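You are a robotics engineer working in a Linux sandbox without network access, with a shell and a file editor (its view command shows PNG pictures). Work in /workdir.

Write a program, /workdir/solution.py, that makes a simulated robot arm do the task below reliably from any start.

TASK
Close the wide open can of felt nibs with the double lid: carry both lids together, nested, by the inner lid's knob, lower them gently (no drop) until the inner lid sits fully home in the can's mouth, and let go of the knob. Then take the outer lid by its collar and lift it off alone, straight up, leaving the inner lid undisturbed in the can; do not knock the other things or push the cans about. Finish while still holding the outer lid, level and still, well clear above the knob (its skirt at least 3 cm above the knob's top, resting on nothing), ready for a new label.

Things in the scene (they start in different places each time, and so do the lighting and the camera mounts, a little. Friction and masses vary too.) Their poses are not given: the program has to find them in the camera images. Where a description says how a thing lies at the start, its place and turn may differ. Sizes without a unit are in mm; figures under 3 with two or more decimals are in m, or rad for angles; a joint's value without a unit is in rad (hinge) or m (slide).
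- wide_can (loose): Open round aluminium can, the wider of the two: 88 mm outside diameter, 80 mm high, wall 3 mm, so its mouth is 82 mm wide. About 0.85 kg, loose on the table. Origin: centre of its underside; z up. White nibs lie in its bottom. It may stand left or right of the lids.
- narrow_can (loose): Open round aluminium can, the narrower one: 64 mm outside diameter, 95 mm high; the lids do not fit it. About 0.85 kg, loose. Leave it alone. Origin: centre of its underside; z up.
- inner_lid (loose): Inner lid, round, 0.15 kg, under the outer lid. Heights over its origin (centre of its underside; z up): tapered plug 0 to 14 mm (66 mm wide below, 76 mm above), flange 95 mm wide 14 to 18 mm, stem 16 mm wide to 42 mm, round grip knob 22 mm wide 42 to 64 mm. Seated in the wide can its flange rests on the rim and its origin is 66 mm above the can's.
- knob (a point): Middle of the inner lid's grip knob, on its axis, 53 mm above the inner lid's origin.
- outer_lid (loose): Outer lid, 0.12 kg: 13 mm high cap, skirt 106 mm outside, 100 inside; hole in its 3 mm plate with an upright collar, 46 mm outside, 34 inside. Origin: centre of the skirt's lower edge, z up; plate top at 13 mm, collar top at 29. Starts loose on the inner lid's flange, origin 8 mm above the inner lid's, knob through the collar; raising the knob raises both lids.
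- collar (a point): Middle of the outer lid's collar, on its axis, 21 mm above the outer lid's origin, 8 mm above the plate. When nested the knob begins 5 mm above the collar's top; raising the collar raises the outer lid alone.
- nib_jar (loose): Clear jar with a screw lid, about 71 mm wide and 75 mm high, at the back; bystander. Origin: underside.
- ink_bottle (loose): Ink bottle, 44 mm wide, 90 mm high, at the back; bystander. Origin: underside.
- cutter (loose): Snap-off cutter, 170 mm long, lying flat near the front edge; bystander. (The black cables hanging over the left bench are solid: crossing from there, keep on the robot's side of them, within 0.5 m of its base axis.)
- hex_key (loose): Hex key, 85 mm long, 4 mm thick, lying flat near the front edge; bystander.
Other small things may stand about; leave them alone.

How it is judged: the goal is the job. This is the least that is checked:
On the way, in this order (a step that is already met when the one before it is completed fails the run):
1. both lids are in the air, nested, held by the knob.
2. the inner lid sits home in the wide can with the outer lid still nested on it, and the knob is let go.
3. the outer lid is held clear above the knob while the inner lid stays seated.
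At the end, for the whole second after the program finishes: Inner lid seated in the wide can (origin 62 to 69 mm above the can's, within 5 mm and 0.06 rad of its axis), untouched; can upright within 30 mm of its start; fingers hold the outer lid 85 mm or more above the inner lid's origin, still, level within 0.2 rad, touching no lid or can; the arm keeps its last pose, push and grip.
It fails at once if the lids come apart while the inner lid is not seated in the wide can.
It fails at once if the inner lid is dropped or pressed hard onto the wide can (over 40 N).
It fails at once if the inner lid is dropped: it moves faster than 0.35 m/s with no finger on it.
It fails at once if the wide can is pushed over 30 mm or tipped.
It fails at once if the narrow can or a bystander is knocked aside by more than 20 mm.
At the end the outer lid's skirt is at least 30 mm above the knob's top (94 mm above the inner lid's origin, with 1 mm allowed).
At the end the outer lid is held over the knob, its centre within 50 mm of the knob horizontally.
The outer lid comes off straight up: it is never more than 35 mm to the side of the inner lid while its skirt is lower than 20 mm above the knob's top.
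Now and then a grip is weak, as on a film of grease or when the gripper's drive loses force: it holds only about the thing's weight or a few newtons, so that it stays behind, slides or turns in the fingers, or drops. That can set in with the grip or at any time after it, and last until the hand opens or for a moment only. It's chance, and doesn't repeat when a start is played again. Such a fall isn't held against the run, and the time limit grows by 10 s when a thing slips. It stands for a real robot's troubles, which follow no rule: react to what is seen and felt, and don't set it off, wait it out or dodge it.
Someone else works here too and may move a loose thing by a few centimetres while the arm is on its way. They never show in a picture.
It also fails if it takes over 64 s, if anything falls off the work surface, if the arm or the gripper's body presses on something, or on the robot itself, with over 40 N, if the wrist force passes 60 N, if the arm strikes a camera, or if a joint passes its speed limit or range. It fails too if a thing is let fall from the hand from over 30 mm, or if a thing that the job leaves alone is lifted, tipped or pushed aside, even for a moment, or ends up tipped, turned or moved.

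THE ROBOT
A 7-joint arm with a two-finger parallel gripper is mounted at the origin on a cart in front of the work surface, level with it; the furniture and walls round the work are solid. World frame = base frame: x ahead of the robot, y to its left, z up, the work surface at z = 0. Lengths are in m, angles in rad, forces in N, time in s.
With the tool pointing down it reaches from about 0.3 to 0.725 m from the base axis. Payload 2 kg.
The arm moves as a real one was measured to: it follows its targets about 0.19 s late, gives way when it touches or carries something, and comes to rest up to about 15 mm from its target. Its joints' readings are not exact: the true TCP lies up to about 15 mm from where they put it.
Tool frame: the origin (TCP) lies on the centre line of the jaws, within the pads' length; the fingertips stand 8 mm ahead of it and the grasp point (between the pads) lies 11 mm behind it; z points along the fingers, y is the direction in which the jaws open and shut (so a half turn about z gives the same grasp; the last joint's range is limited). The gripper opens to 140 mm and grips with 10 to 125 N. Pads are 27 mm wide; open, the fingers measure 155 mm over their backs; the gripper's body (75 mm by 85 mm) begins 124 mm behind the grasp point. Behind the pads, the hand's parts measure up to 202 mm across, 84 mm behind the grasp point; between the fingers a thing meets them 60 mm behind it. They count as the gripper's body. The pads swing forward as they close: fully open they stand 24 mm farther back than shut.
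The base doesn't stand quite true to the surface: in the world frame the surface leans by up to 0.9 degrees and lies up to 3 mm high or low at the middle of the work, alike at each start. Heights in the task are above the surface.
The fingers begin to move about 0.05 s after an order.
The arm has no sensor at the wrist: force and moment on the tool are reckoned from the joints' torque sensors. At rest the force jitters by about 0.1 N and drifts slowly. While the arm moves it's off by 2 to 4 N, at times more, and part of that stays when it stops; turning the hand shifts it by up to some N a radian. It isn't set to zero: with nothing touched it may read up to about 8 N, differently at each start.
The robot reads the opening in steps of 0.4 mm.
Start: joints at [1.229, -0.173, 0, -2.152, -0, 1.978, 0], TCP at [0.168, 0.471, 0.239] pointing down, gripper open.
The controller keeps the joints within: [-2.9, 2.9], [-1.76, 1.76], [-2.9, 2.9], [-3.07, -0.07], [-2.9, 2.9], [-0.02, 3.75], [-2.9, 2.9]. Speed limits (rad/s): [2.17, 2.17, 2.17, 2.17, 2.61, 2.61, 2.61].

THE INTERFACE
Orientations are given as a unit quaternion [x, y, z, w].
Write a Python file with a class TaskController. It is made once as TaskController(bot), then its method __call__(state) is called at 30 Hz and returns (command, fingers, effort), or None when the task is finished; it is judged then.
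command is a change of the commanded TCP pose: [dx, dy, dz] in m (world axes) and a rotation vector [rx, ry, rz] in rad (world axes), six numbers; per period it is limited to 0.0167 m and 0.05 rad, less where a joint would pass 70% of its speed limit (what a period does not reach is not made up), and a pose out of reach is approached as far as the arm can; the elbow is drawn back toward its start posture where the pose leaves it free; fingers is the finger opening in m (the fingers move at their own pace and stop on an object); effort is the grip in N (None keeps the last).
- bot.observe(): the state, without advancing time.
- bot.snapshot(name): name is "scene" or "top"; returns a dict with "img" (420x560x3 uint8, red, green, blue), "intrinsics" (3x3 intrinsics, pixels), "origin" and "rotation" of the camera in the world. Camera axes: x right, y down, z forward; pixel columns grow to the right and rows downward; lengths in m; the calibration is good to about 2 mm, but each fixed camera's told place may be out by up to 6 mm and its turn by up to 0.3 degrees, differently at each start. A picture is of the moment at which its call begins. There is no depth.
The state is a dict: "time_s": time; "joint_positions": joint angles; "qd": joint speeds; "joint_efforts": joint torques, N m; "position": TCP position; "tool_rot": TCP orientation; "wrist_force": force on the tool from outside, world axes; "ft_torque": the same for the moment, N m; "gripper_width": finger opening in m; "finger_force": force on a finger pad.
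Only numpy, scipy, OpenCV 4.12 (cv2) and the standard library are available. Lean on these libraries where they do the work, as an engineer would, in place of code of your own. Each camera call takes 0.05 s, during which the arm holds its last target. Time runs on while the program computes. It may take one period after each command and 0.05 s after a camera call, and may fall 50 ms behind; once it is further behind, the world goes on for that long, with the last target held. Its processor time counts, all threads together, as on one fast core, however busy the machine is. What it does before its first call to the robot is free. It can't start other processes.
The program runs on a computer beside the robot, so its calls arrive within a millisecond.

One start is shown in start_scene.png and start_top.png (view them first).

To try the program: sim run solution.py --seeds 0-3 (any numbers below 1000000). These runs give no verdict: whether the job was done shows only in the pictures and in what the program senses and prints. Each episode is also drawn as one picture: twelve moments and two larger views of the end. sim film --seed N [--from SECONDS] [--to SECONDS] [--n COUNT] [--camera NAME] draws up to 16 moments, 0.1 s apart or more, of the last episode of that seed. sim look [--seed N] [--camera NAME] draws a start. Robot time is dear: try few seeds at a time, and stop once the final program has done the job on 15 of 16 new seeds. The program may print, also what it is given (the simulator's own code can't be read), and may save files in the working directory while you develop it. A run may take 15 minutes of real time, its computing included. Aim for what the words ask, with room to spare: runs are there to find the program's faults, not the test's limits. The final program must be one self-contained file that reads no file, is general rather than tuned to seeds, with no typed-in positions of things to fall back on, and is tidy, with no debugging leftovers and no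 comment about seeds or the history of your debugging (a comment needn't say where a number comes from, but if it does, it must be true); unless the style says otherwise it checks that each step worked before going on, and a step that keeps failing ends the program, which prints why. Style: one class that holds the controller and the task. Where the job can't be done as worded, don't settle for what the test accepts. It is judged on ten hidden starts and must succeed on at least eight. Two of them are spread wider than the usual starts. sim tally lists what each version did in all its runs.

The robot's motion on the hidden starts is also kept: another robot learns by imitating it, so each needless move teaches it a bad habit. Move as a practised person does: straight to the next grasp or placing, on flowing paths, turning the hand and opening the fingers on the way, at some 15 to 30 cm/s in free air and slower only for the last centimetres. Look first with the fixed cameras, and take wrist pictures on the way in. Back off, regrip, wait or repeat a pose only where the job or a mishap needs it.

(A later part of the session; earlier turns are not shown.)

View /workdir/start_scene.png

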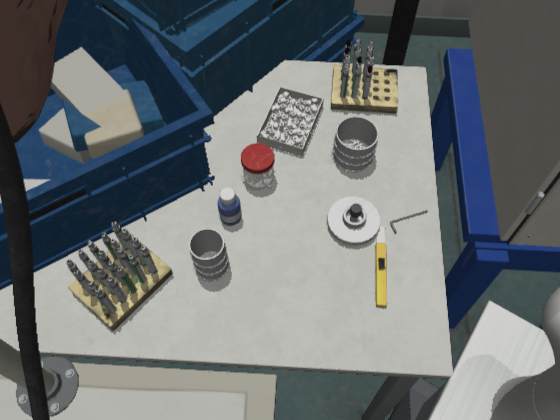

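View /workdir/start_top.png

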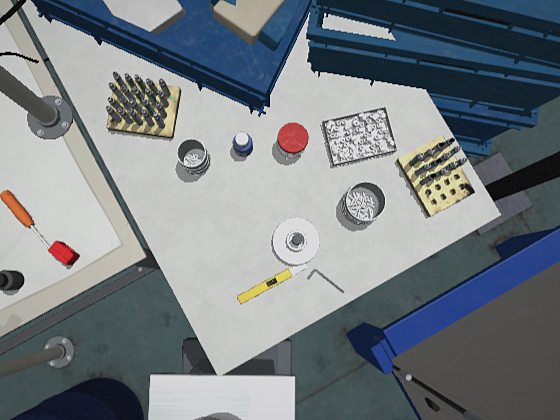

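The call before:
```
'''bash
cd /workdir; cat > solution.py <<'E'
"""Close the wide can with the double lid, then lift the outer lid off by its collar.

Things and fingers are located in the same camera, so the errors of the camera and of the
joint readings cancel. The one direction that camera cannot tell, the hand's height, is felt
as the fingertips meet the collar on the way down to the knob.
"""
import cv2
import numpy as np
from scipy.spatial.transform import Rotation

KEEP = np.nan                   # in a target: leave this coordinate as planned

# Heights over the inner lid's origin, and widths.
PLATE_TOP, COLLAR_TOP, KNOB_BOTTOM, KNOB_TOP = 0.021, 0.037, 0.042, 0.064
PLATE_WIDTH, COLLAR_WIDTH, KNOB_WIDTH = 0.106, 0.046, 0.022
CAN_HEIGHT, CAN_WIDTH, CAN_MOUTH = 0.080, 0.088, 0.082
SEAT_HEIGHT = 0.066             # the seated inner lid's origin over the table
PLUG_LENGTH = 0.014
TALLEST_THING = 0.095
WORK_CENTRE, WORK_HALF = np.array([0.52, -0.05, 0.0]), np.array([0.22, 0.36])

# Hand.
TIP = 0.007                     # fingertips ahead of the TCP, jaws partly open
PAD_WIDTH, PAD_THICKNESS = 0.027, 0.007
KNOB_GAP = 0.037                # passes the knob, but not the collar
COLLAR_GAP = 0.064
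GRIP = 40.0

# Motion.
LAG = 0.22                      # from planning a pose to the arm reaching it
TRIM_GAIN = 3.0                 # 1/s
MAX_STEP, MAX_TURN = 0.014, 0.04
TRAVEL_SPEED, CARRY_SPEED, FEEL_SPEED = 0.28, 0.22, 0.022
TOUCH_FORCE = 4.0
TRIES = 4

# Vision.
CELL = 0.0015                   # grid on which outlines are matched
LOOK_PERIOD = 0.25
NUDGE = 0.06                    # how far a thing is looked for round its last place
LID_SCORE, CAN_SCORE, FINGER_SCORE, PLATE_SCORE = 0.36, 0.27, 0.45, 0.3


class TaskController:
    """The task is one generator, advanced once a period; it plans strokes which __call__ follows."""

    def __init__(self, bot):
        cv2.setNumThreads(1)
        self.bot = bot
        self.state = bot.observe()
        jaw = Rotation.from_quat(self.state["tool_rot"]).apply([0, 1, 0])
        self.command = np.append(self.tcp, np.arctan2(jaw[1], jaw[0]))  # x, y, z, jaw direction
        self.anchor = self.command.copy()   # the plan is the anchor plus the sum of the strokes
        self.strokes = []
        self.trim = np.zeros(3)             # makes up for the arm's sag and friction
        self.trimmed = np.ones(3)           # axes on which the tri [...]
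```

```text
seed 0: ran (23.35 s, 0.08 s of it while the program computed)
  peaks (forces smoothed over 0.04 s; joint_speed as a share of its limit): {'wrist_N': 5.68, 'joint_speed': 0.58}
    Done: the can is closed and the outer lid is held above the knob.
    LOG runs/24813_35683.pkl
1 run
0.00 _take_knob/_home_in              p[167.6 471.1 238.9] err[0. 0. 0.] trim[-0.  0.  0.] F[ 2.9  3.6 -5.9] w140.0 ff0.0
0.00       * _find_lid top#1 0.64 [504.7 -61.3   0. ]
0.00       * _find_can top#1 0.50 [614.3  10.4   0. ]
0.05       * _find_can top#1 0.55 [623.8  11.8   0. ]
0.25 _take_knob/_home_in              p[167.6 471.1 239. ] err[-0.  0.  0.] trim[-0. -0. -0.] F[ 2.9  3.5 -5.9] w137.6 ff0.0
0.32 _take_knob/_home_in              p[167.6 471.1 238.9] err[-0. -0. -0.] trim[-0. -0.  0.] F[ 2.8  3.2 -6.1] w121.8 ff0.0
0.38 _take_knob/_home_in              p[167.6 471.1 238.9] err[-0.   0.1 -0. ] trim[ 0.1 -0.2  0.1] F[ 2.8  3.2 -5.9] w105.3 ff0.0
0.38       * _track_hand scene#2 0.16 None
0.38       * _find_lid scene#2 0.66 [504.6 -61.3   0. ]
0.50 _take_knob/_home_in              p[168.8 470.  238.2] err[-0.8  2.1 -0.8] trim[ 0.2 -0.5  0.2] F[ 2.1  3.3 -6.6] w76.2 ff0.0
0.57 _take_knob/_home_in              p[171.  467.9 237.2] err[-1.6  4.6 -1.7] trim[ 0.5 -1.3  0.5] F[ 0.6  5.5 -6.8] w59.3 ff0.0
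0.63 _take_knob/_home_in              p[175.3 462.9 235.9] err[-1.7  6.7 -3. ] trim[ 0.8 -2.3  1. ] F[ 0.9  5.8 -6.4] w42.8 ff0.0
0.70 _take_knob/_home_in              p[182.4 454.7 234.9] err[-0.8  8.3 -4. ] trim[ 0.8 -4.   2.4] F[-0.6  6.6 -7.5] w37.2 ff0.0
0.70       * _track_hand scene#3 0.14 None
0.70       * _find_lid scene#3 0.66 [504.6 -61.3   0. ]
0.82 _take_knob/_home_in              p[200.3 434.2 234.7] err[ 2.8 10.3 -4.2] trim[ 0.3 -5.   3.3] F[ 1.8  5.8 -5.9] w36.9 ff0.0
0.88 _take_knob/_home_in              p[210.4 421.5 235.7] err[ 3.3 12.7 -3.2] trim[-0.4 -6.   4. ] F[-0.2  5.6 -6.2] w36.9 ff0.0
0.95 _take_knob/_home_in              p[221.4 405.9 236.9] err[ 4.4 12.8 -2. ] trim[-1.2 -7.   4.5] F[ 0.   6.  -6.4] w36.9 ff0.0
1.02 _take_knob/_home_in              p[233.4 387.4 238.4] err[ 6.4 10.2 -0.6] trim[-2.9 -8.8  4.5] F[ 0.5  5.8 -6.7] w36.9 ff0.0
1.02       * _track_hand scene#4 0.10 None
1.02       * _find_lid scene#4 0.66 [504.6 -61.3   0. ]
1.13 _take_knob/_home_in              p[252.9 354.5 241.2] err[8.4 4.8 2.2] trim[-3.9 -9.8  4.1] F[ 1.9  4.7 -7.7] w36.9 ff0.0
1.20 _take_knob/_home_in              p[260.9 338.6 242.5] err[6.4 4.7 3.5] trim[ -4.9 -10.7   3.4] F[ 1.3  6.7 -6.8] w36.9 ff0.0
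1.27 _take_knob/_home_in              p[269.3 321.4 243. ] err[4.8 3.3 4. ] trim[ -5.9 -11.5   2.7] F[-0.5  5.8 -4.8] w36.9 ff0.0
1.33 _take_knob/_home_in              p[278.7 302.9 242.8] err[4.3 0.5 3.8] trim[ -7.3 -11.2   1.4] F[-0.9  5.7 -5.9] w36.9 ff0.0
1.33       * _track_hand scene#5 0.17 None
1.33       * _find_lid scene#5 0.66 [504.6 -61.3   0. ]
1.45 _take_knob/_home_in              p[294.9 271.  241.7] err[ 3.  -3.7  2.7] trim[ -8.  -10.5   0.8] F[ 1.2  3.5 -6.7] w36.9 ff0.0
1.52 _take_knob/_home_in              p[302.2 256.  241.1] err[ 0.3 -3.   2.1] trim[-8.2 -9.9  0.4] F[-1.4  6.  -5.3] w36.9 ff0.0
1.58 _take_knob/_home_in              p[310.7 240.1 240.2] err[-1.2 -3.1  1.3] trim[-8.  -9.3  0.1] F[-0.6  6.4 -6.2] w36.9 ff0.0
1.65 _take_knob/_home_in              p[320.2 223.4 239. ] err[-1.6 -4.1  0.3] trim[-7.4 -7.7  0. ] F[ 0.9  6.8 -8. ] w36.9 ff0.0
1.65       * _track_hand scene#6 0.30 None
1.65       * _find_lid scene#6 0.23 None
1.77 _take_knob/_home_in              p[336.  193.8 235.6] err[-3.4 -6.  -0.4] trim[-6.8 -6.7  0.1] F[ 0.2  4.2 -8.2] w36.9 ff0.0
1.83 _take_knob/_home_in              p[342.8 179.3 233.2] err[-6.5 -4.8  0.6] trim[-5.8 -5.7  0.1] F[-2.   6.1 -5.6] w36.9 ff0.0
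1.90 _take_knob/_home_in              p[350.9 164.1 229.6] err[-8.4 -4.2  1.9] trim[-4.8 -4.9 -0.3] F[-1.9  5.1 -5.7] w36.9 ff0.0
1.97 _take_knob/_home_in              p[360.6 148.3 224.6] err[-8.7 -4.2  3. ] trim[-3.  -3.4 -1.4] F[-1.9  6.8 -5.8] w36.9 ff0.0
1.97       * _track_hand scene#7 0.58 [-12.3   3.    0. ]
1.97       * _find_lid scene#7 0.17 None
2.08 _take_knob/_home_in              p[377.8 120.8 213.2] err[-9.  -4.2  4.1] trim[-2.  -2.5 -2.2] F[-2.   3.3 -6.6] w36.9 ff0.0
2.15 _take_knob/_home_in              p[385.7 107.6 206.8] err[-11.   -1.5   5. ] trim[-1.  -2.  -3.2] F[-3.5  6.  -6.2] w36.9 ff0.0
2.22 _take_knob/_home_in              p[395.3  95.2 199.6] err[-11.5   1.8   5.1] trim[-0.  -2.2 -4.2] F[-5.8  5.5 -5.7] w36.9 ff0.0
2.28 _take_knob/_home_in              p[406.   81.3 190.3] err[-10.8   3.7   3.2] trim[ 1.7 -3.4 -4.9] F[-3.6  7.7 -5.1] w36.9 ff0.0
2.28       * _track_hand scene#8 0.57 [-11.9   5.    0. ]
2.28       * _find_lid scene#8 0.21 None
2.40 _take_knob/_home_in              p[426.6  50.9 173.1] err[-11.5   1.8  -1.2] trim[ 2.7 -3.9 -4.7] F[-2.6  3.8 -7.5] w36.9 ff0.0
2.47 _take_knob/_home_in              p[436.6  34.5 165.2] err[-15.3   2.2  -1.7] trim[ 3.7 -4.2 -4.4] F[-3.6  4.4 -6.1] w36.9 ff0.0
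2.53 _take_knob/_home_in              p[447.3  20.8 158.4] err[-17.7   5.   -1.2] trim[ 4.7 -5.1 -4.1] F[-5.5  5.  -4.6] w36.9 ff0.0
2.60 _take_knob/_home_in              p[459.3   6.5 151.6] err[-17.    6.7  -0.7] trim[ 6.5 -6.8 -3.9] F[-3.9  4.9 -6.6] w36.9 ff0.0
2.60       * _track_hand scene#9 0.59 [-10.8   6.1   0. ]
2.60       * _find_lid scene#9 0.20 None
2.72 _take_knob/_home_in              p[479.1 -22.5 139.3] err[-13.4   4.5  -0.1] trim[ 7.5 -7.8 -3.9] F[-3.8  3.3 -7.4] w36.9 ff0.0
2.78 _take_knob/_home_in              p[487.7 -36.9 133. ] err[-12.5   3.    0.9] trim[ 8.5 -8.4 -4. ] F[-4.4  4.  -6.2] w36.9 ff0.0
2.85 _take_knob/_home_in              p[495.9 -47.9 126.5] err[-10.5   2.3   1.8] trim[ 9.5 -8.9 -4.3] F[-4.4  1.6 -5.6] w36.9 ff0.0
2.92 _take_knob/_home_in              p[502.9 -57.6 119.6] err[-8.2  0.1  2.2] trim[11.2 -8.5 -5. ] F[-3.1  3.8 -5.5] w36.9 ff0.0
2.92       * _track_hand scene#10 0.70 [-10.2   7.9   0. ]
2.92       * _find_lid scene#10 0.60 [504.5 -61.4   0. ]
3.03 _take_knob/_home_in              p[510.9 -70.1 107.3] err[-4.1 -4.9  1.1] trim[12.1 -7.7 -5.3] F[-2.3  3.1 -6.5] w36.9 ff0.0
3.10 _take_knob/_home_in              p[513.3 -73.6 101. ] err[-2.2 -6.8 -0.3] trim[12.7 -6.7 -5.3] F[-2.8  2.6 -5.7] w36.9 ff0.0
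3.17 _take_knob/_home_in              p[515.2 -74.7  95.7] err[-0.3 -7.4 -2.2] trim[12.8 -5.7 -4.9] F[-3.   1.6 -6.3] w36.9 ff0.0
3.23 _take_knob/_home_in              p[516.4 -74.6  91.7] err[ 1.  -7.2 -4.3] trim[12.3 -4.  -3.4] F[-3.6  1.6 -4.8] w36.9 ff0.0
3.23       * _track_hand scene#11 0.70 [-10.2   8.1   0. ]
3.23       * _find_lid scene#11 0.58 [504.5 -61.3   0. ]
3.35 _take_knob/_home_in              p[517.8 -73.5  88.3] err[ 2.7 -5.3 -6.7] trim[11.8 -3.  -2.4] F[-4.8  2.  -4.7] w36.9 ff0.0
3.42 _take_knob/_home_in              p[518.5 -72.9  88.1] err[ 3.6 -4.  -6.9] trim[11.1 -2.1 -1.4] F[-5.7  1.8 -5.1] w36.9 ff0.0
3.48 _take_knob/_home_in              p[519.4 -72.4  88.4] err[ 4.7 -3.1 -6.6] trim[10.3 -1.4 -0.4] F[-6.4  2.2 -4.6] w36.9 ff0.0
3.55 _take_knob/_home_in              p[520.2 -71.9  88.6] err[ 5.5 -2.5 -6.4] trim[ 8.5 -0.6  1.4] F[-6.8  2.8 -5.5] w36.9 ff0.0
3.55       * _track_hand scene#12 0.70 [-10.3   7.9   0. ]
3.55       * _find_lid scene#12 0.59 [504.5 -61.3   0. ]
3.67 _take_knob/_home_in              p[521.  -70.8  88.7] err[ 6.3 -1.4 -6.3] trim[ 7.5 -0.3  2.4] F[-6.2  1.8 -6.5] w36.9 ff0.0
3.73 _take_knob/_home_in              p[521.2 -70.1  88.9] err[ 6.5 -0.7 -6.1] trim[ 6.5 -0.1  3.4] F[-5.6  1.8 -7.5] w36.9 ff0.0
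3.80 _take_knob/_home_in              p[521.6 -69.3  89.4] err[ 6.9  0.  -5.6] trim[ 5.5 -0.1  4.4] F[-5.8  1.1 -7.2] w36.9 ff0.0
3.87 _take_knob/_home_in              p[522.  -68.8  90.3] err[ 7.3  0.6 -4.7] trim[ 3.8 -0.3  5.8] F[-5.8  1.  -7.3] w36.9 ff0.0
3.87       * _track_hand scene#13 0.67 [-10.4   7.9   0. ]
3.87       * _find_lid scene#13 0.58 [504.6 -61.2   0. ]
3.98 _take_knob/_home_in              p[523.  -68.7  92.5] err[ 8.3  0.7 -2.5] trim[ 2.8 -0.5  6.4] F[-5.9  2.5 -7.3] w36.9 ff0.0
4.05 _take_knob/_home_in              p[523.5 -69.1  93.8] err[ 8.8  0.3 -1.2] trim[ 1.8 -0.5  6.7] F[-5.8  3.7 -7.8] w36.9 ff0.0
4.12 _take_knob/_home_in              p[523.9 -69.6  95.1] err[ 9.2 -0.3  0.1] trim[ 0.8 -0.5  6.7] F[-4.7  3.2 -7.6] w36.9 ff0.0
4.18 _take_knob/_home_in              p[523.8 -70.   96. ] err[ 9.1 -0.6  1. ] trim[-1.  -0.2  6.3] F[-4.7  4.  -7.9] w36.9 ff0.0
4.18       * _track_hand scene#14 0.71 [-10.2   7.9   0. ]
4.18       * _find_lid scene#14 0.58 [504.4 -61.3   0. ]
4.30 _take_knob/_home_in              p[522.6 -70.2  96.8] err[ 7.9 -0.8  1.8] trim[-2.  -0.1  6. ] F[-2.9  3.5 -8.3] w36.9 ff0.0
4.37 _take_knob/_home_in              p[521.6 -70.2  96.8] err[ 6.9 -0.8  1.8] trim[-3.   0.1  5.6] F[-3.6  2.7 -8.8] w36.9 ff0.0
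4.43 _take_knob/_home_in              p[520.4 -70.   96.6] err[ 5.7 -0.6  1.6] trim[-4.   0.2  5.3] F[-3.   3.3 -8.2] w36.9 ff0.0
4.50 _take_knob/_home_in              p[518.9 -69.6  96.3] err[ 4.2 -0.2  1.3] trim[-5.3  0.2  4.9] F[-2.4  2.  -6.7] w36.9 ff0.0
4.50       * _track_hand scene#15 0.71 [-10.2   7.9   0. ]
4.50       * _find_lid scene#15 0.58 [504.4 -61.3   0. ]
4.62 _take_knob/_feel_down            p[516.5 -68.9  95.6] err[1.8 0.4 0.6] trim[-5.7  0.2  4.9] F[-3.6  2.1 -6.2] w36.9 ff0.0
4.68 _take_knob/_feel_down            p[515.4 -68.7  95.3] err[0.7 0.6 0.3] trim[-5.9  0.1  4.9] F[-3.5  2.1 -6.3] w36.9 ff0.0
4.75 _take_knob/_feel_down            p[514.4 -68.6  95.2] err[-0.3  0.8  0.2] trim[-5.9 -0.1  4.9] F[-3.   1.9 -6.2] w36.9 ff0.0
4.82 _take_knob/_feel_down            p[513.6 -68.4  95. ] err[-1.1  0.9 -0. ] trim[-5.7 -0.3  4.9] F[-3.   2.  -6.3] w36.9 ff0.0
4.88 _take_knob/_feel_down            p[512.8 -68.2  94.5] err[-1.9  1.1 -0.1] trim[-5.4 -0.5  4.9] F[-3.1  2.1 -6. ] w36.9 ff0.0
4.95 _take_knob/_feel_down            p[511.5 -68.2  93.5] err[-3.2  1.2  0.6] trim[-4.8 -0.7  4.9] F[-3.   2.6 -6.6] w36.9 ff0.0
5.02 _take_knob/_feel_down            p[510.  -68.   92.1] err[-4.7  1.3  2.4] trim[-3.9 -1.   4.9] F[-3.9  2.4 -6.4] w36.9 ff0.0
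5.08 _take_knob/_feel_down            p[508.9 -68.   90.2] err[-5.8  1.4  4.5] trim[-2.9 -1.2  4.9] F[-3.3  2.1 -4.9] w36.9 ff0.0
5.15 _take_knob/_feel_down            p[508.2 -68.1  88. ] err[-6.5  1.2  6.3] trim[-1.9 -1.5  4.9] F[-4.6  1.7 -4.6] w36.9 ff0.0
5.22 _take_knob/_feel_down            p[507.9 -68.6  85.2] err[-6.8  0.8  7.5] trim[-0.9 -1.7  4.9] F[-5.   1.5 -3.1] w36.9 ff0.0
5.28 _take_knob/_feel_down            p[508.  -69.2  81.9] err[-6.7  0.1  8.2] trim[ 0.1 -1.7  4.9] F[-4.5  1.9 -4.4] w36.9 ff0.0
5.35 _take_knob/_feel_down            p[508.4 -70.   78.2] err[-6.3 -0.7  8.5] trim[ 1.1 -1.7  4.9] F[-4.6  3.3 -4.8] w36.9 ff0.0
5.42 _take_knob/_feel_down            p[509.  -70.8  74.4] err[-5.7 -1.4  8.6] trim[ 2.1 -1.4  4.9] F[-4.7  2.4 -4.6] w36.9 ff0.0
5.48 _take_knob/_feel_down            p[509.4 -71.3  70.8] err[-5.3 -1.9  8.1] trim[ 3.1 -1.   4.9] F[-4.   2.3 -5.3] w36.9 ff0.0
5.55 _take_knob/_feel_down            p[509.8 -71.6  67.6] err[-4.9 -2.2  7.1] trim[ 4.1 -0.6  4.9] F[-3.8  2.5 -5. ] w36.9 ff0.0
5.62 _take_knob/_feel_down            p[510.1 -71.6  65. ] err[-4.6 -2.2  6.1] trim[ 5.  -0.2  4.9] F[-5.1  2.3 -5.1] w36.9 ff0.0
5.68 _take_knob/_feel_down            p[510.4 -71.4  63. ] err[-4.3 -2.   5.5] trim[5.8 0.3 4.9] F[-4.5  1.2 -5.4] w36.9 ff0.0
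5.75 _take_knob/_feel_down            p[510.9 -71.   61.3] err[-3.8 -1.7  5.3] trim[6.6 0.6 4.9] F[-3.6  1.7 -4.8] w36.9 ff0.0
5.82 _take_knob/_feel_down            p[511.3 -70.7  59.9] err[-3.4 -1.3  5.4] trim[7.3 0.9 4.9] F[-4.6  2.7 -5.3] w36.9 ff0.0
5.88 _take_knob/_feel_down            p[511.7 -70.2  58.6] err[-3.  -0.9  5.5] trim[8.  1.1 4.9] F[-3.6  2.3 -5.1] w36.9 ff0.0
5.95 _take_knob/_feel_down            p[512.1 -69.8  57.2] err[-2.6 -0.5  5.6] trim[8.5 1.2 4.9] F[-3.6  1.4 -5.6] w36.9 ff0.0
6.02 _take_knob/_feel_down            p[512.5 -69.5  55.9] err[-2.2 -0.1  5.7] trim[9.  1.3 4.9] F[-4.3  2.5 -5.3] w36.9 ff0.0
6.08 _take_knob/_feel_down            p[513.  -69.2  54.5] err[-1.7  0.1  5.8] trim[9.3 1.2 4.9] F[-4.3  3.3 -6.2] w36.9 ff0.0
6.15 _take_knob/_feel_down            p[513.5 -69.1  53.1] err[-1.2  0.2  5.9] trim[9.6 1.2 4.9] F[-3.8  3.2 -5.9] w36.9 ff0.0
6.22 _take_knob/_feel_down            p[513.9 -69.1  51.7] err[-0.8  0.3  5.9] trim[9.8 1.2 4.9] F[-3.2  2.1 -5.7] w36.9 ff0.0
6.28 _take_knob/_feel_down            p[514.3 -69.1  50.2] err[-0.4  0.2  5.9] trim[9.9 1.1 4.9] F[-3.7  2.7 -6.3] w36.9 ff0.0
6.35 _take_knob/_feel_down            p[514.7 -69.2  48.7] err[-0.   0.1  5.9] trim[9.9 1.1 4.9] F[-3.7  3.5 -4.1] w36.9 ff0.9
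6.42 _take_knob/_feel_down            p[515.7 -69.1  48.8] err[1.  0.3 7.4] trim[9.8 1.  4.9] F[-4.1  2.5 -5.1] w36.9 ff0.0
6.48 _take_knob/_feel_down            p[516.2 -69.   48.4] err[1.5 0.3 8.5] trim[9.5 1.  4.9] F[-6.6  3.1  2.1] w36.9 ff4.2
6.55 _take_knob/_feel_down            p[516.7 -69.   48.5] err[ 2.   0.3 10. ] trim[9.1 0.9 4.9] F[-5.8  2.7 -1. ] w36.9 ff2.4
6.58       * _track_hand scene#16 0.61 [-9.7  5.4 -4.4]
6.58       * _find_lid scene#16 0.42 [504.8 -60.7   0. ]
6.67 _take_knob/_wait                 p[517.2 -69.   48.3] err[ 2.6  0.3 -0.1] trim[9.1 0.9 4.9] F[-6.1  3.2 -0.3] w36.9 ff2.7
6.73 _take_knob/_wait                 p[517.7 -69.1  48.5] err[3.  0.2 0.1] trim[9.1 0.9 4.9] F[-6.5  3.4 -2.5] w36.9 ff2.0
6.80 _take_knob/_wait                 p[518.6 -69.2  49.1] err[3.9 0.1 0.7] trim[9.1 0.9 4.9] F[-6.3  3.3 -6.7] w36.9 ff0.0
6.87 _take_knob/_wait                 p[519.9 -69.   49.9] err[5.2 0.3 1.1] trim[8.6 0.9 4.8] F[-6.5  3.9 -7.6] w36.9 ff0.0
6.93 _take_knob/_wait                 p[521.2 -68.3  50.7] err[ 6.5  0.2 -0.3] trim[7.6 0.8 4.8] F[-5.7  3.2 -6.4] w36.9 ff0.0
7.00 _take_knob/_wait                 p[522.1 -67.2  51.1] err[ 7.5 -0.5 -1.2] trim[6.6 0.9 5. ] F[-6.2  2.6 -7.1] w36.9 ff0.0
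7.07 _take_knob/_wait                 p[522.3 -66.1  51.1] err[ 7.7 -0.  -1.3] trim[5.6 0.9 5.2] F[-6.3  2.1 -7.4] w36.9 ff0.0
7.13 _take_knob/_wait                 p[522.4 -65.5  51.1] err[ 7.8  0.6 -1.3] trim[4.6 0.8 5.5] F[-6.1  2.5 -6.7] w36.9 ff0.0
7.20 _take_knob/_wait                 p[522.4 -65.2  51. ] err[ 7.8  0.9 -1.4] trim[3.6 0.7 5.8] F[-5.7  2.2 -6.5] w36.9 ff0.2
7.27 _take_knob/_wait                 p[522.4 -65.4  51.1] err[ 7.8  0.7 -1.3] trim[2.6 0.5 6. ] F[-5.3  2.6 -6.9] w36.9 ff0.0
7.33 _take_knob/_wait                 p[522.5 -65.6  51.3] err[ 7.9  0.5 -1.1] trim[1.6 0.4 6.3] F[-5.4  2.  -7.3] w36.9 ff0.0
7.40 _take_knob/_wait                 p[522.6 -65.8  51.6] err[ 8.1  0.3 -0.8] trim[0.6 0.3 6.4] F[-5.   1.9 -7.2] w36.9 ff0.0
7.47 _take_knob/_wait                 p[522.7 -65.9  52. ] err[ 8.2  0.2 -0.4] trim[-0.4  0.3  6.5] F[-4.4  1.6 -7.9] w36.9 ff0.0
7.53 _take_knob/_wait                 p[522.6 -66.   52.3] err[ 8.1  0.1 -0.1] trim[-1.4  0.3  6.6] F[-3.7  2.4 -7.5] w36.9 ff0.0
7.60 _take_knob/_wait                 p[522.3 -65.9  52.5] err[7.7 0.2 0.1] trim[-2.4  0.2  6.6] F[-3.1  2.6 -7.8] w36.9 ff0.0
< truncated lines 140-254 >
...ff40.3
14.32 _seat_lids/_uncover_can/_wait    p[661.5 -40.6 174.9] err[ 2.4 -2.6 -3.2] trim[ 6.2 -0.8  8.9] F[-7.2  0.9 -8.3] w19.3 ff40.3
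14.35       * _find_can scene#34 0.35 [614.3  10.7   0. ]
14.43 _seat_lids/_carry_to_can/_home_in p[661.9 -39.2 175.8] err[ 2.8 -1.3 -2.3] trim[ 5.2 -0.2  9.8] F[-6.3 -0.6 -9.3] w19.3 ff40.3
14.50 _seat_lids/_carry_to_can/_home_in p[662.1 -38.6 176.4] err[ 3.  -0.6 -1.7] trim[ 4.7 -0.1 10.2] F[-6.3 -0.2 -8.9] w19.3 ff40.3
14.57 _seat_lids/_carry_to_can/_home_in p[662.2 -38.  176.9] err[ 3.1 -0.1 -1.2] trim[ 4.  -0.  10.5] F[-6.7 -0.9 -9.6] w19.3 ff40.3
14.63 _seat_lids/_carry_to_can/_home_in p[662.3 -37.6 177. ] err[ 3.1  0.4 -1.1] trim[ 3.4 -0.1 10.7] F[ -6.3  -1.1 -10. ] w19.3 ff40.3
14.67       * _track_held_lids scene#35 0.38 [ -7.2   7.6 -53.1]
14.67       * _find_can scene#35 0.37 [614.1  10.7   0. ]
14.75 _seat_lids/_carry_to_can/_home_in p[662.1 -36.3 177. ] err[ 3.8  0.8 -1.1] trim[ 2.2 -0.4 11.1] F[ -6.   -1.2 -10.6] w19.3 ff40.3
14.82 _seat_lids/_carry_to_can/_home_in p[662.1 -34.9 176.9] err[ 5.5  0.2 -1.1] trim[ 1.3 -0.4 11.3] F[-5.3 -1.8 -9.9] w19.3 ff40.3
14.88 _seat_lids/_carry_to_can/_home_in p[661.1 -32.1 176.8] err[ 7.8 -0.7 -1.3] trim[ 0.3 -0.3 11.6] F[-3.1 -2.4 -9.6] w19.3 ff40.3
14.95 _seat_lids/_carry_to_can/_home_in p[658.  -27.5 176.3] err[ 9.3 -1.2 -1.7] trim[-0.7 -0.1 11.9] F[-3.5 -0.6 -9.5] w19.3 ff40.3
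14.98       * _track_held_lids scene#36 0.36 [ -6.8   6.7 -53.1]
14.98       * _find_can scene#36 0.31 [614.3  10.7   0. ]
15.07 _seat_lids/_carry_to_can/_home_in p[647.4 -16.1 174.8] err[ 8.7 -0.8 -1.4] trim[-2.5  0.3 12.5] F[-4.6 -1.1 -8.6] w19.3 ff40.3
15.13 _seat_lids/_carry_to_can/_home_in p[640.8  -9.3 173.7] err[7.8 0.1 0.2] trim[-3.5  0.3 12.5] F[-6.2 -0.5 -8.2] w19.3 ff40.3
15.20 _seat_lids/_carry_to_can/_home_in p[635.1  -3.1 171.6] err[7.1 1.1 2.2] trim[-4.5  0.1 12.2] F[-4.1 -0.7 -6.5] w19.3 ff40.3
15.27 _seat_lids/_carry_to_can/_home_in p[629.6   2.1 167.9] err[5.1 2.4 3.7] trim[-5.5 -0.3 11.5] F[-5.1  0.3 -8. ] w19.3 ff40.3
15.30       * _track_held_lids scene#37 0.35 [ -7.3   6.6 -53.1]
15.30       * _find_can scene#37 0.13 None
15.35       * _find_can top#38 0.08 None
15.43 _seat_lids/_carry_to_can/_home_in p[619.5   7.2 155.6] err[-2.   4.1  3.7] trim[-5.1 -1.9  9.9] F[-5.   0.4 -9.6] w19.3 ff40.3
15.50 _seat_lids/_carry_to_can/_home_in p[617.2   7.1 151.7] err[-4.2  3.9  2.6] trim[-4.4 -2.7  9.3] F[-6.3  0.5 -8.2] w19.3 ff40.3
15.57 _seat_lids/_carry_to_can/_home_in p[616.3   7.  148.7] err[-5.2  3.8  1.2] trim[-3.4 -3.5  9. ] F[-4.6 -0.2 -8.9] w19.3 ff40.3
15.63 _seat_lids/_carry_to_can/_home_in p[615.8   6.7 146.8] err[-5.6  3.6 -0.3] trim[-2.4 -4.2  9. ] F[-3.5  0.8 -8.7] w19.3 ff40.3
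15.67       * _track_held_lids scene#39 0.36 [ -8.1   6.8 -53.1]
15.67       * _find_can scene#39 0.12 None
15.72       * _find_can top#40 0.09 None
15.80 _seat_lids/_carry_to_can/_home_in p[616.1   5.2 145.9] err[-5.3  2.1 -1.2] trim[-0.4 -5.2  9.5] F[-3.8  2.3 -9.4] w19.3 ff40.3
15.87 _seat_lids/_carry_to_can/_home_in p[616.4   4.6 145.9] err[-5.1  1.5 -1.1] trim[ 0.6 -5.5  9.7] F[-5.   2.6 -9. ] w19.3 ff40.3
15.93 _seat_lids/_carry_to_can/_home_in p[616.5   4.1 146. ] err[-4.9  0.9 -1.1] trim[ 1.6 -5.7  9.9] F[-5.   3.6 -9.3] w19.3 ff40.3
16.00 _seat_lids/_carry_to_can/_home_in p[616.7   3.6 146. ] err[-4.8  0.5 -1.1] trim[ 2.5 -5.8 10.1] F[-5.2  3.4 -9.3] w19.3 ff40.3
16.03       * _track_held_lids scene#41 0.37 [ -8.1   6.5 -53.1]
16.03       * _find_can scene#41 0.11 None
16.08       * _find_can top#42 0.08 None
16.17 _seat_lids/_carry_to_can/_home_in p[616.8   3.2 146.1] err[-5.1 -0.4 -1. ] trim[ 4.5 -5.7 10.6] F[-5.2  3.6 -9.5] w19.3 ff40.3
16.23 _seat_lids/_carry_to_can/_home_in p[616.9   3.2 146.1] err[-5.3 -0.6 -1. ] trim[ 5.5 -5.6 10.8] F[-5.5  3.5 -9.3] w19.3 ff40.3
16.30 _seat_lids/_carry_to_can/_home_in p[617.3   3.2 146.5] err[-5.1 -0.7 -0.6] trim[ 6.5 -5.5 10.9] F[-5.8  3.  -9.8] w19.3 ff40.3
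16.37 _seat_lids/_carry_to_can/_home_in p[618.    3.2 147.2] err[-4.4 -0.7  0.1] trim[ 7.4 -5.3 10.9] F[-7.3  2.4 -9.4] w19.3 ff40.3
16.40       * _track_held_lids scene#43 0.36 [ -8.    6.7 -53.1]
16.40       * _find_can scene#43 0.11 None
16.45       * _find_can top#44 0.08 None
16.53 _seat_lids/_carry_to_can/_home_in p[620.1   3.2 149.2] err[-2.3 -0.7  2.1] trim[ 8.5 -5.  10.2] F[ -5.5   1.9 -10.9] w19.3 ff40.3
16.60 _seat_lids/_feel_down            p[620.6   3.2 149.7] err[-1.8 -0.7  2.6] trim[ 8.9 -4.9 10. ] F[ -5.5   2.3 -10.7] w19.3 ff40.3
16.67 _seat_lids/_feel_down            p[620.9   3.2 150. ] err[-1.5 -0.8  2.9] trim[ 9.2 -4.8 10. ] F[ -6.1   2.5 -11.1] w19.3 ff40.3
16.73 _seat_lids/_feel_down            p[621.1   3.2 150. ] err[-1.3 -0.7  3. ] trim[ 9.4 -4.6 10. ] F[ -6.3   2.5 -11. ] w19.3 ff40.3
16.80 _seat_lids/_feel_down            p[621.2   3.1 149.9] err[-1.1 -0.8  2.8] trim[ 9.7 -4.5 10. ] F[ -6.1   2.3 -11.3] w19.3 ff40.3
16.87 _seat_lids/_feel_down            p[621.3   3.2 149.5] err[-1.1 -0.7  2.5] trim[ 9.9 -4.3 10. ] F[ -5.7   2.1 -10.4] w19.3 ff40.3
16.93 _seat_lids/_feel_down            p[621.1   3.2 148.5] err[-1.3 -0.8  2.5] trim[10.1 -4.2 10. ] F[ -5.3   1.  -10.1] w19.3 ff40.3
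17.00 _seat_lids/_feel_down            p[621.    3.2 146.9] err[-1.4 -0.7  3.4] trim[10.4 -4.  10. ] F[-5.1  0.2 -8.9] w19.3 ff40.3
17.07 _seat_lids/_feel_down            p[621.3   3.2 144.8] err[-1.1 -0.7  4.3] trim[10.7 -3.9 10. ] F[-5.1  1.5 -7.3] w19.3 ff40.3
17.13 _seat_lids/_feel_down            p[621.7   3.2 142.4] err[-0.7 -0.8  4.4] trim[10.8 -3.7 10. ] F[-5.5  1.  -6.8] w19.3 ff40.3
17.20 _seat_lids/_feel_down            p[622.1   3.2 140.1] err[-0.2 -0.8  3.7] trim[10.9 -3.6 10. ] F[-5.7  1.3 -8.3] w19.3 ff40.3
17.27 _seat_lids/_feel_down            p[622.5   3.1 138.1] err[ 0.1 -0.8  3.2] trim[10.9 -3.4 10. ] F[-5.6  0.2 -8.7] w19.3 ff40.3
17.33 _seat_lids/_feel_down            p[622.9   3.1 136.4] err[ 0.5 -0.8  2.9] trim[10.8 -3.2 10. ] F[-5.5  0.2 -8.5] w19.3 ff40.3
17.40 _seat_lids/_feel_down            p[623.3   3.1 134.9] err[ 0.9 -0.8  2.9] trim[10.6 -3.1 10. ] F[-5.7 -0.6 -8.3] w19.3 ff40.3
17.47 _seat_lids/_feel_down            p[623.6   3.1 133.6] err[ 1.2 -0.8  3.1] trim[10.4 -2.9 10. ] F[-6.3 -1.9 -8.5] w19.3 ff40.3
17.53 _seat_lids/_feel_down            p[624.    3.1 132.5] err[ 1.6 -0.8  3.4] trim[10.1 -2.8 10. ] F[-6.6 -2.  -9.5] w19.3 ff40.3
17.60 _seat_lids/_feel_down            p[624.3   3.1 131.4] err[ 1.9 -0.8  3.8] trim[ 9.7 -2.6 10. ] F[ -7.1  -1.1 -10.5] w19.3 ff40.3
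17.67 _seat_lids/_feel_down            p[624.6   3.1 130.3] err[ 2.3 -0.8  4.1] trim[ 9.3 -2.4 10. ] F[ -7.6  -1.3 -10.1] w19.3 ff40.3
17.73 _seat_lids/_feel_down            p[625.    3.1 129.1] err[ 2.6 -0.8  4.4] trim[ 8.8 -2.3 10. ] F[-7.4  0.2 -9.7] w19.3 ff40.3
17.80 _seat_lids/_feel_down            p[625.3   3.1 127.9] err[ 2.9 -0.8  4.7] trim[ 8.2 -2.1 10. ] F[-7.5  1.2 -8.9] w19.3 ff40.3
17.87 _seat_lids/_feel_down            p[625.5   3.1 126.7] err[ 3.1 -0.9  4.9] trim[ 7.6 -1.9 10. ] F[-7.1  1.1 -9. ] w19.3 ff40.3
17.93 _seat_lids/_feel_down            p[625.5   3.1 125.3] err[ 3.2 -0.9  5. ] trim[ 7.  -1.8 10. ] F[-5.7  1.1 -8.5] w19.3 ff40.3
18.00 _seat_lids/_feel_down            p[625.3   3.1 123.8] err[ 3.  -0.9  5. ] trim[ 6.4 -1.6 10. ] F[-5.4  1.1 -7.4] w19.3 ff40.3
18.07 _seat_lids/_feel_down            p[624.9   3.1 122.3] err[ 2.5 -0.9  4.9] trim[ 5.8 -1.4 10. ] F[-4.3  1.7 -7.2] w19.3 ff40.3
18.13 _seat_lids/_feel_down            p[624.4   3.1 120.7] err[ 2.  -0.8  4.8] trim[ 5.4 -1.3 10. ] F[-3.8  1.6 -7.6] w19.3 ff40.3
18.20 _seat_lids/_feel_down            p[623.9   3.3 119.4] err[ 1.5 -0.6  4.9] trim[ 5.1 -1.1 10. ] F[-5.9  1.1 -5.1] w19.3 ff40.6
18.27 _seat_lids/_feel_down            p[624.4   3.6 119.3] err[ 2.  -0.4  6.4] trim[ 4.7 -1.  10. ] F[-5.8  0.5 -5.2] w19.3 ff40.6
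18.33 _seat_lids/_feel_down            p[624.8   3.6 119.3] err[ 2.4 -0.3  7.8] trim[ 4.3 -1.  10. ] F[-5.4 -0.3 -5.3] w19.3 ff40.6
18.40 _take_collar/_wait               p[625.    3.8 119.1] err[ 2.6 -0.1  0. ] trim[ 4. -1. 10.] F[-5.9 -0.4 -3.7] w19.3 ff40.8
18.47 _take_collar/_wait               p[625.1   3.9 119. ] err[ 2.7 -0.1 -0.1] trim[ 4. -1. 10.] F[-4.8 -1.1 -5. ] w21.8 ff5.3
18.53 _take_collar/_wait               p[625.3   3.9 119. ] err[ 2.9 -0.  -0.1] trim[ 3.4 -1.  10. ] F[-4.6 -0.2 -4.9] w37.6 ff0.0
18.60 _take_collar/_wait               p[625.6   4.  120. ] err[3.2 0.  0.9] trim[ 2.8 -1.   9.9] F[-5.  -0.4 -6.2] w54.4 ff0.0
18.67 _take_collar/_wait               p[626.1   4.  121.3] err[3.7 0.1 2.2] trim[ 2.1 -1.   9.5] F[-6.1  0.9 -7.6] w63.9 ff0.0
18.73 _take_collar/_wait               p[626.5   4.1 122.5] err[4.1 0.2 3.4] trim[ 1.3 -1.   8.9] F[-6.7  0.8 -7.9] w63.9 ff0.0
18.80 _take_collar/_wait               p[626.6   4.1 122.9] err[4.2 0.2 4.2] trim[ 0.5 -1.1  8.1] F[-6.3  1.  -7.8] w63.9 ff0.0
18.87 _take_collar/_wait               p[626.    4.1 122.3] err[3.6 0.2 5.3] trim[-0.3 -1.1  7.1] F[-5.  -0.1 -6.7] w63.9 ff0.0
18.93 _take_collar/_wait               p[624.9   4.1 120.2] err[2.5 0.2 6.7] trim[-0.9 -1.1  6.1] F[-3.5 -0.1 -5.7] w63.9 ff0.0
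19.00 _take_collar/_wait               p[623.4   4.1 117.1] err[1.  0.2 8. ] trim[-1.1 -1.2  5.1] F[-4.4 -0.4 -5.5] w63.9 ff0.0
19.07 _take_collar/_wait               p[621.7   4.1 113.7] err[-0.7  0.2  8.2] trim[-1.1 -1.2  4.1] F[-3.7 -0.4 -5.3] w63.9 ff0.0
19.13 _take_collar/_wait               p[620.2   4.  110.7] err[-2.2  0.1  7.1] trim[-0.7 -1.2  3.1] F[-3.5  1.4 -5.5] w63.9 ff0.0
19.20 _take_collar/_wait               p[619.1   4.  108.7] err[-3.3  0.1  5.6] trim[-0.1 -1.2  2.1] F[-4.8  2.2 -5.3] w63.9 ff0.0
19.27 _take_collar/_grip/_wait         p[618.6   4.  107.4] err[-3.8  0.1  4.3] trim[-0.1 -1.2  2.1] F[-4.3  2.1 -5.4] w63.9 ff0.0
19.33 _take_collar/_grip/_wait         p[618.6   4.  106.8] err[-3.7  0.1  3.7] trim[-0.1 -1.2  2.1] F[-4.6  3.3 -5.5] w54.1 ff0.1
19.40 _take_collar/_grip/_wait         p[619.7   4.1 107.5] err[-2.7  0.2  4.4] trim[-0.1 -1.2  2.1] F[-5.   0.9 -6.1] w42.8 ff39.5
19.47 _take_collar/_grip/_wait         p[619.6   4.1 107.3] err[-2.8  0.2  4.2] trim[-0.1 -1.2  2.1] F[-6.3  1.3 -2.3] w42.8 ff40.1
19.53 _lift_outer_lid/_wait            p[619.7   4.2 107.3] err[-2.7  0.2  4.2] trim[ 0.4 -1.3  1.3] F[-5.4  1.5 -4.4] w42.8 ff39.8
19.60 _lift_outer_lid/_wait            p[619.7   4.1 107.3] err[-2.7  0.2  4.2] trim[ 1.  -1.3  0.4] F[-5.3  1.6 -4. ] w42.8 ff39.8
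19.67 _lift_outer_lid/_wait            p[619.7   4.2 107.3] err[-2.7  0.3  4.2] trim[ 1.5 -1.4 -0.4] F[-5.5  1.7 -4. ] w42.8 ff39.8
19.73 _lift_outer_lid/_wait            p[619.7   4.2 107.3] err[-2.7  0.3  4.2] trim[ 2.1 -1.5 -1.3] F[-5.3  1.6 -3.8] w42.8 ff39.8
19.80 _lift_outer_lid/_wait            p[619.7   4.1 107.3] err[-2.7  0.2  3.9] trim[ 2.6 -1.5 -2.1] F[-5.3  1.7 -3.9] w42.8 ff39.8
19.87 _lift_outer_lid/_wait            p[619.7   4.2 107.3] err[-2.7  0.3  2.9] trim[ 3.2 -1.6 -2.7] F[-5.4  1.5 -3.9] w42.8 ff39.8
19.93 _lift_outer_lid/_wait            p[619.7   4.2 107.3] err[-2.7  0.3  0.7] trim[ 3.7 -1.6 -3. ] F[-5.4  1.7 -5. ] w42.8 ff39.7
20.00 _lift_outer_lid/_wait            p[619.8   4.1 107.4] err[-2.6  0.2 -2.2] trim[ 4.2 -1.6 -2.7] F[-5.1  1.8 -6.5] w42.8 ff39.6
20.07 _lift_outer_lid/_wait            p[620.    4.2 107.5] err[-2.4  0.2 -5.4] trim[ 4.7 -1.7 -1.8] F[-5.   2.  -7.6] w42.8 ff39.5
20.13 _lift_outer_lid/_wait            p[620.7   4.2 108.2] err[-1.7  0.3 -8.1] trim[ 5.1 -1.7 -0.8] F[-5.8  2.3 -7.9] w42.8 ff39.5
20.20 _lift_outer_lid/_wait            p[622.2   4.3 109.5] err[ -0.2   0.3 -10.1] trim[ 5.2 -1.8  0.2] F[-6.5  2.9 -8.9] w42.8 ff39.6
20.27 _lift_outer_lid/_wait            p[623.1   4.7 111.3] err[  0.7   0.8 -11.6] trim[ 5.1 -1.9  1.2] F[ -7.1   1.5 -10.2] w42.8 ff39.6
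20.33 _lift_outer_lid/_wait            p[623.4   5.1 113.6] err[  1.    1.2 -12.6] trim[ 4.9 -2.2  2.2] F[-6.7  1.2 -9.6] w42.8 ff39.6
20.40 _lift_outer_lid/_wait            p[623.8   5.2 116.7] err[  1.4   1.3 -12.8] trim[ 4.7 -2.4  3.2] F[-6.1  0.  -9.4] w42.8 ff39.6
20.47 _lift_outer_lid/_wait            p[625.7   5.2 121. ] err[  3.3   1.3 -11.9] trim[ 4.1 -2.7  4.2] F[ -3.7   0.7 -10. ] w42.8 ff39.6
20.53 _lift_outer_lid/_wait            p[626.7   5.2 125.9] err[  4.4   1.3 -10.3] trim[ 3.2 -2.9  5.2] F[-5.2  0.  -9.5] w42.8 ff39.6
20.60 _lift_outer_lid/_wait            p[626.6   5.3 130.8] err[ 4.2  1.4 -8.8] trim[ 2.4 -3.2  6.2] F[-4.9  1.8 -9.3] w42.8 ff39.7
20.67 _lift_outer_lid/_wait            p[626.5   5.3 136.1] err[ 4.1  1.4 -7.4] trim[ 1.6 -3.5  7.2] F[ -4.6   1.8 -10.7] w42.8 ff39.7
20.73 _lift_outer_lid/_wait            p[626.3   5.3 142. ] err[ 4.   1.4 -6.2] trim[ 0.8 -3.8  8.2] F[-5.1  2.1 -8.1] w42.8 ff39.7
20.80 _lift_outer_lid/_wait            p[626.2   5.4 148.7] err[ 3.8  1.5 -5.1] trim[ 0.  -4.1  9.2] F[-6.3  1.2 -9.4] w42.8 ff39.7
20.87 _lift_outer_lid/_wait            p[626.    5.3 156.4] err[ 3.7  1.4 -3.9] trim[-0.7 -4.4 10. ] F[-5.6  0.3 -9.3] w42.8 ff39.7
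20.93 _lift_outer_lid/_wait            p[625.7   5.3 164.9] err[ 3.3  1.4 -2.9] trim[-1.4 -4.6 10.7] F[ -6.4   1.4 -11.5] w42.8 ff39.7
21.00 _lift_outer_lid/_wait            p[625.2   5.1 174. ] err[ 2.8  1.2 -1.7] trim[-2.  -4.9 11.1] F[-5.2  1.6 -8.5] w42.8 ff39.7
21.07 _lift_outer_lid/_wait            p[624.5   4.8 183.3] err[ 2.1  0.9 -0.4] trim[-2.5 -5.1 11.2] F[-5.3  0.2 -8.2] w42.8 ff39.7
21.13 _lift_outer_lid/_wait            p[623.8   4.6 192.4] err[1.5 0.7 0.8] trim[-2.8 -5.2 11.1] F[-5.1  0.4 -8.9] w42.8 ff39.7
21.20 _lift_outer_lid/_wait            p[623.2   4.4 200.7] err[0.8 0.5 1.7] trim[-3.  -5.3 10.8] F[-6.1  1.5 -7.3] w42.8 ff39.7
21.27 _lift_outer_lid/_wait            p[622.6   4.2 207.3] err[0.2 0.3 2.6] trim[-3.  -5.4 10.3] F[-4.7  1.  -7.9] w42.8 ff39.7
21.33 _lift_outer_lid/_wait            p[622.1   4.1 212. ] err[-0.2  0.2  3.4] trim[-3.  -5.4  9.7] F[-6.2  2.3 -7.6] w42.8 ff39.7
21.40 _lift_outer_lid/_wait            p[621.8   4.  214.3] err[-0.6  0.1  3.8] trim[-2.9 -5.4  9. ] F[-5.   1.7 -7.2] w42.8 ff39.7
21.47 _lift_outer_lid/_wait            p[621.6   3.9 214.8] err[-0.8 -0.   3.8] trim[-2.8 -5.4  8.2] F[-5.   2.4 -8.6] w42.8 ff39.7
21.53 _lift_outer_lid/_wait            p[621.3   3.9 214.7] err[-1.1 -0.1  3.6] trim[-2.6 -5.4  7.5] F[-4.8  2.7 -8.7] w42.8 ff39.7
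21.60 _lift_outer_lid/_wait            p[621.2   3.8 214.7] err[-1.1 -0.1  3.7] trim[-2.4 -5.4  7.1] F[-4.4  2.4 -9.1] w42.8 ff39.7
21.72 _lift_outer_lid/_wait            p[621.2   3.8 214.7] err[-1.2 -0.1  3.6] trim[-2.4 -5.4  7.1] F[-4.3  2.6 -9.1] w42.8 ff39.7
21.78 _lift_outer_lid/_wait            p[621.2   3.8 214.7] err[-1.2 -0.1  3.6] trim[-2.4 -5.4  7.1] F[-4.4  2.8 -9.1] w42.8 ff39.7
21.85 _lift_outer_lid/_wait            p[621.2   3.8 214.7] err[-1.2 -0.1  3.6] trim[-2.4 -5.4  7.1] F[-4.3  2.8 -9.1] w42.8 ff39.7
21.92 _lift_outer_lid/_wait            p[621.2   3.8 214.7] err[-1.2 -0.1  3.6] trim[-2.4 -5.4  7.1] F[-4.4  2.8 -8.9] w42.8 ff39.7
```

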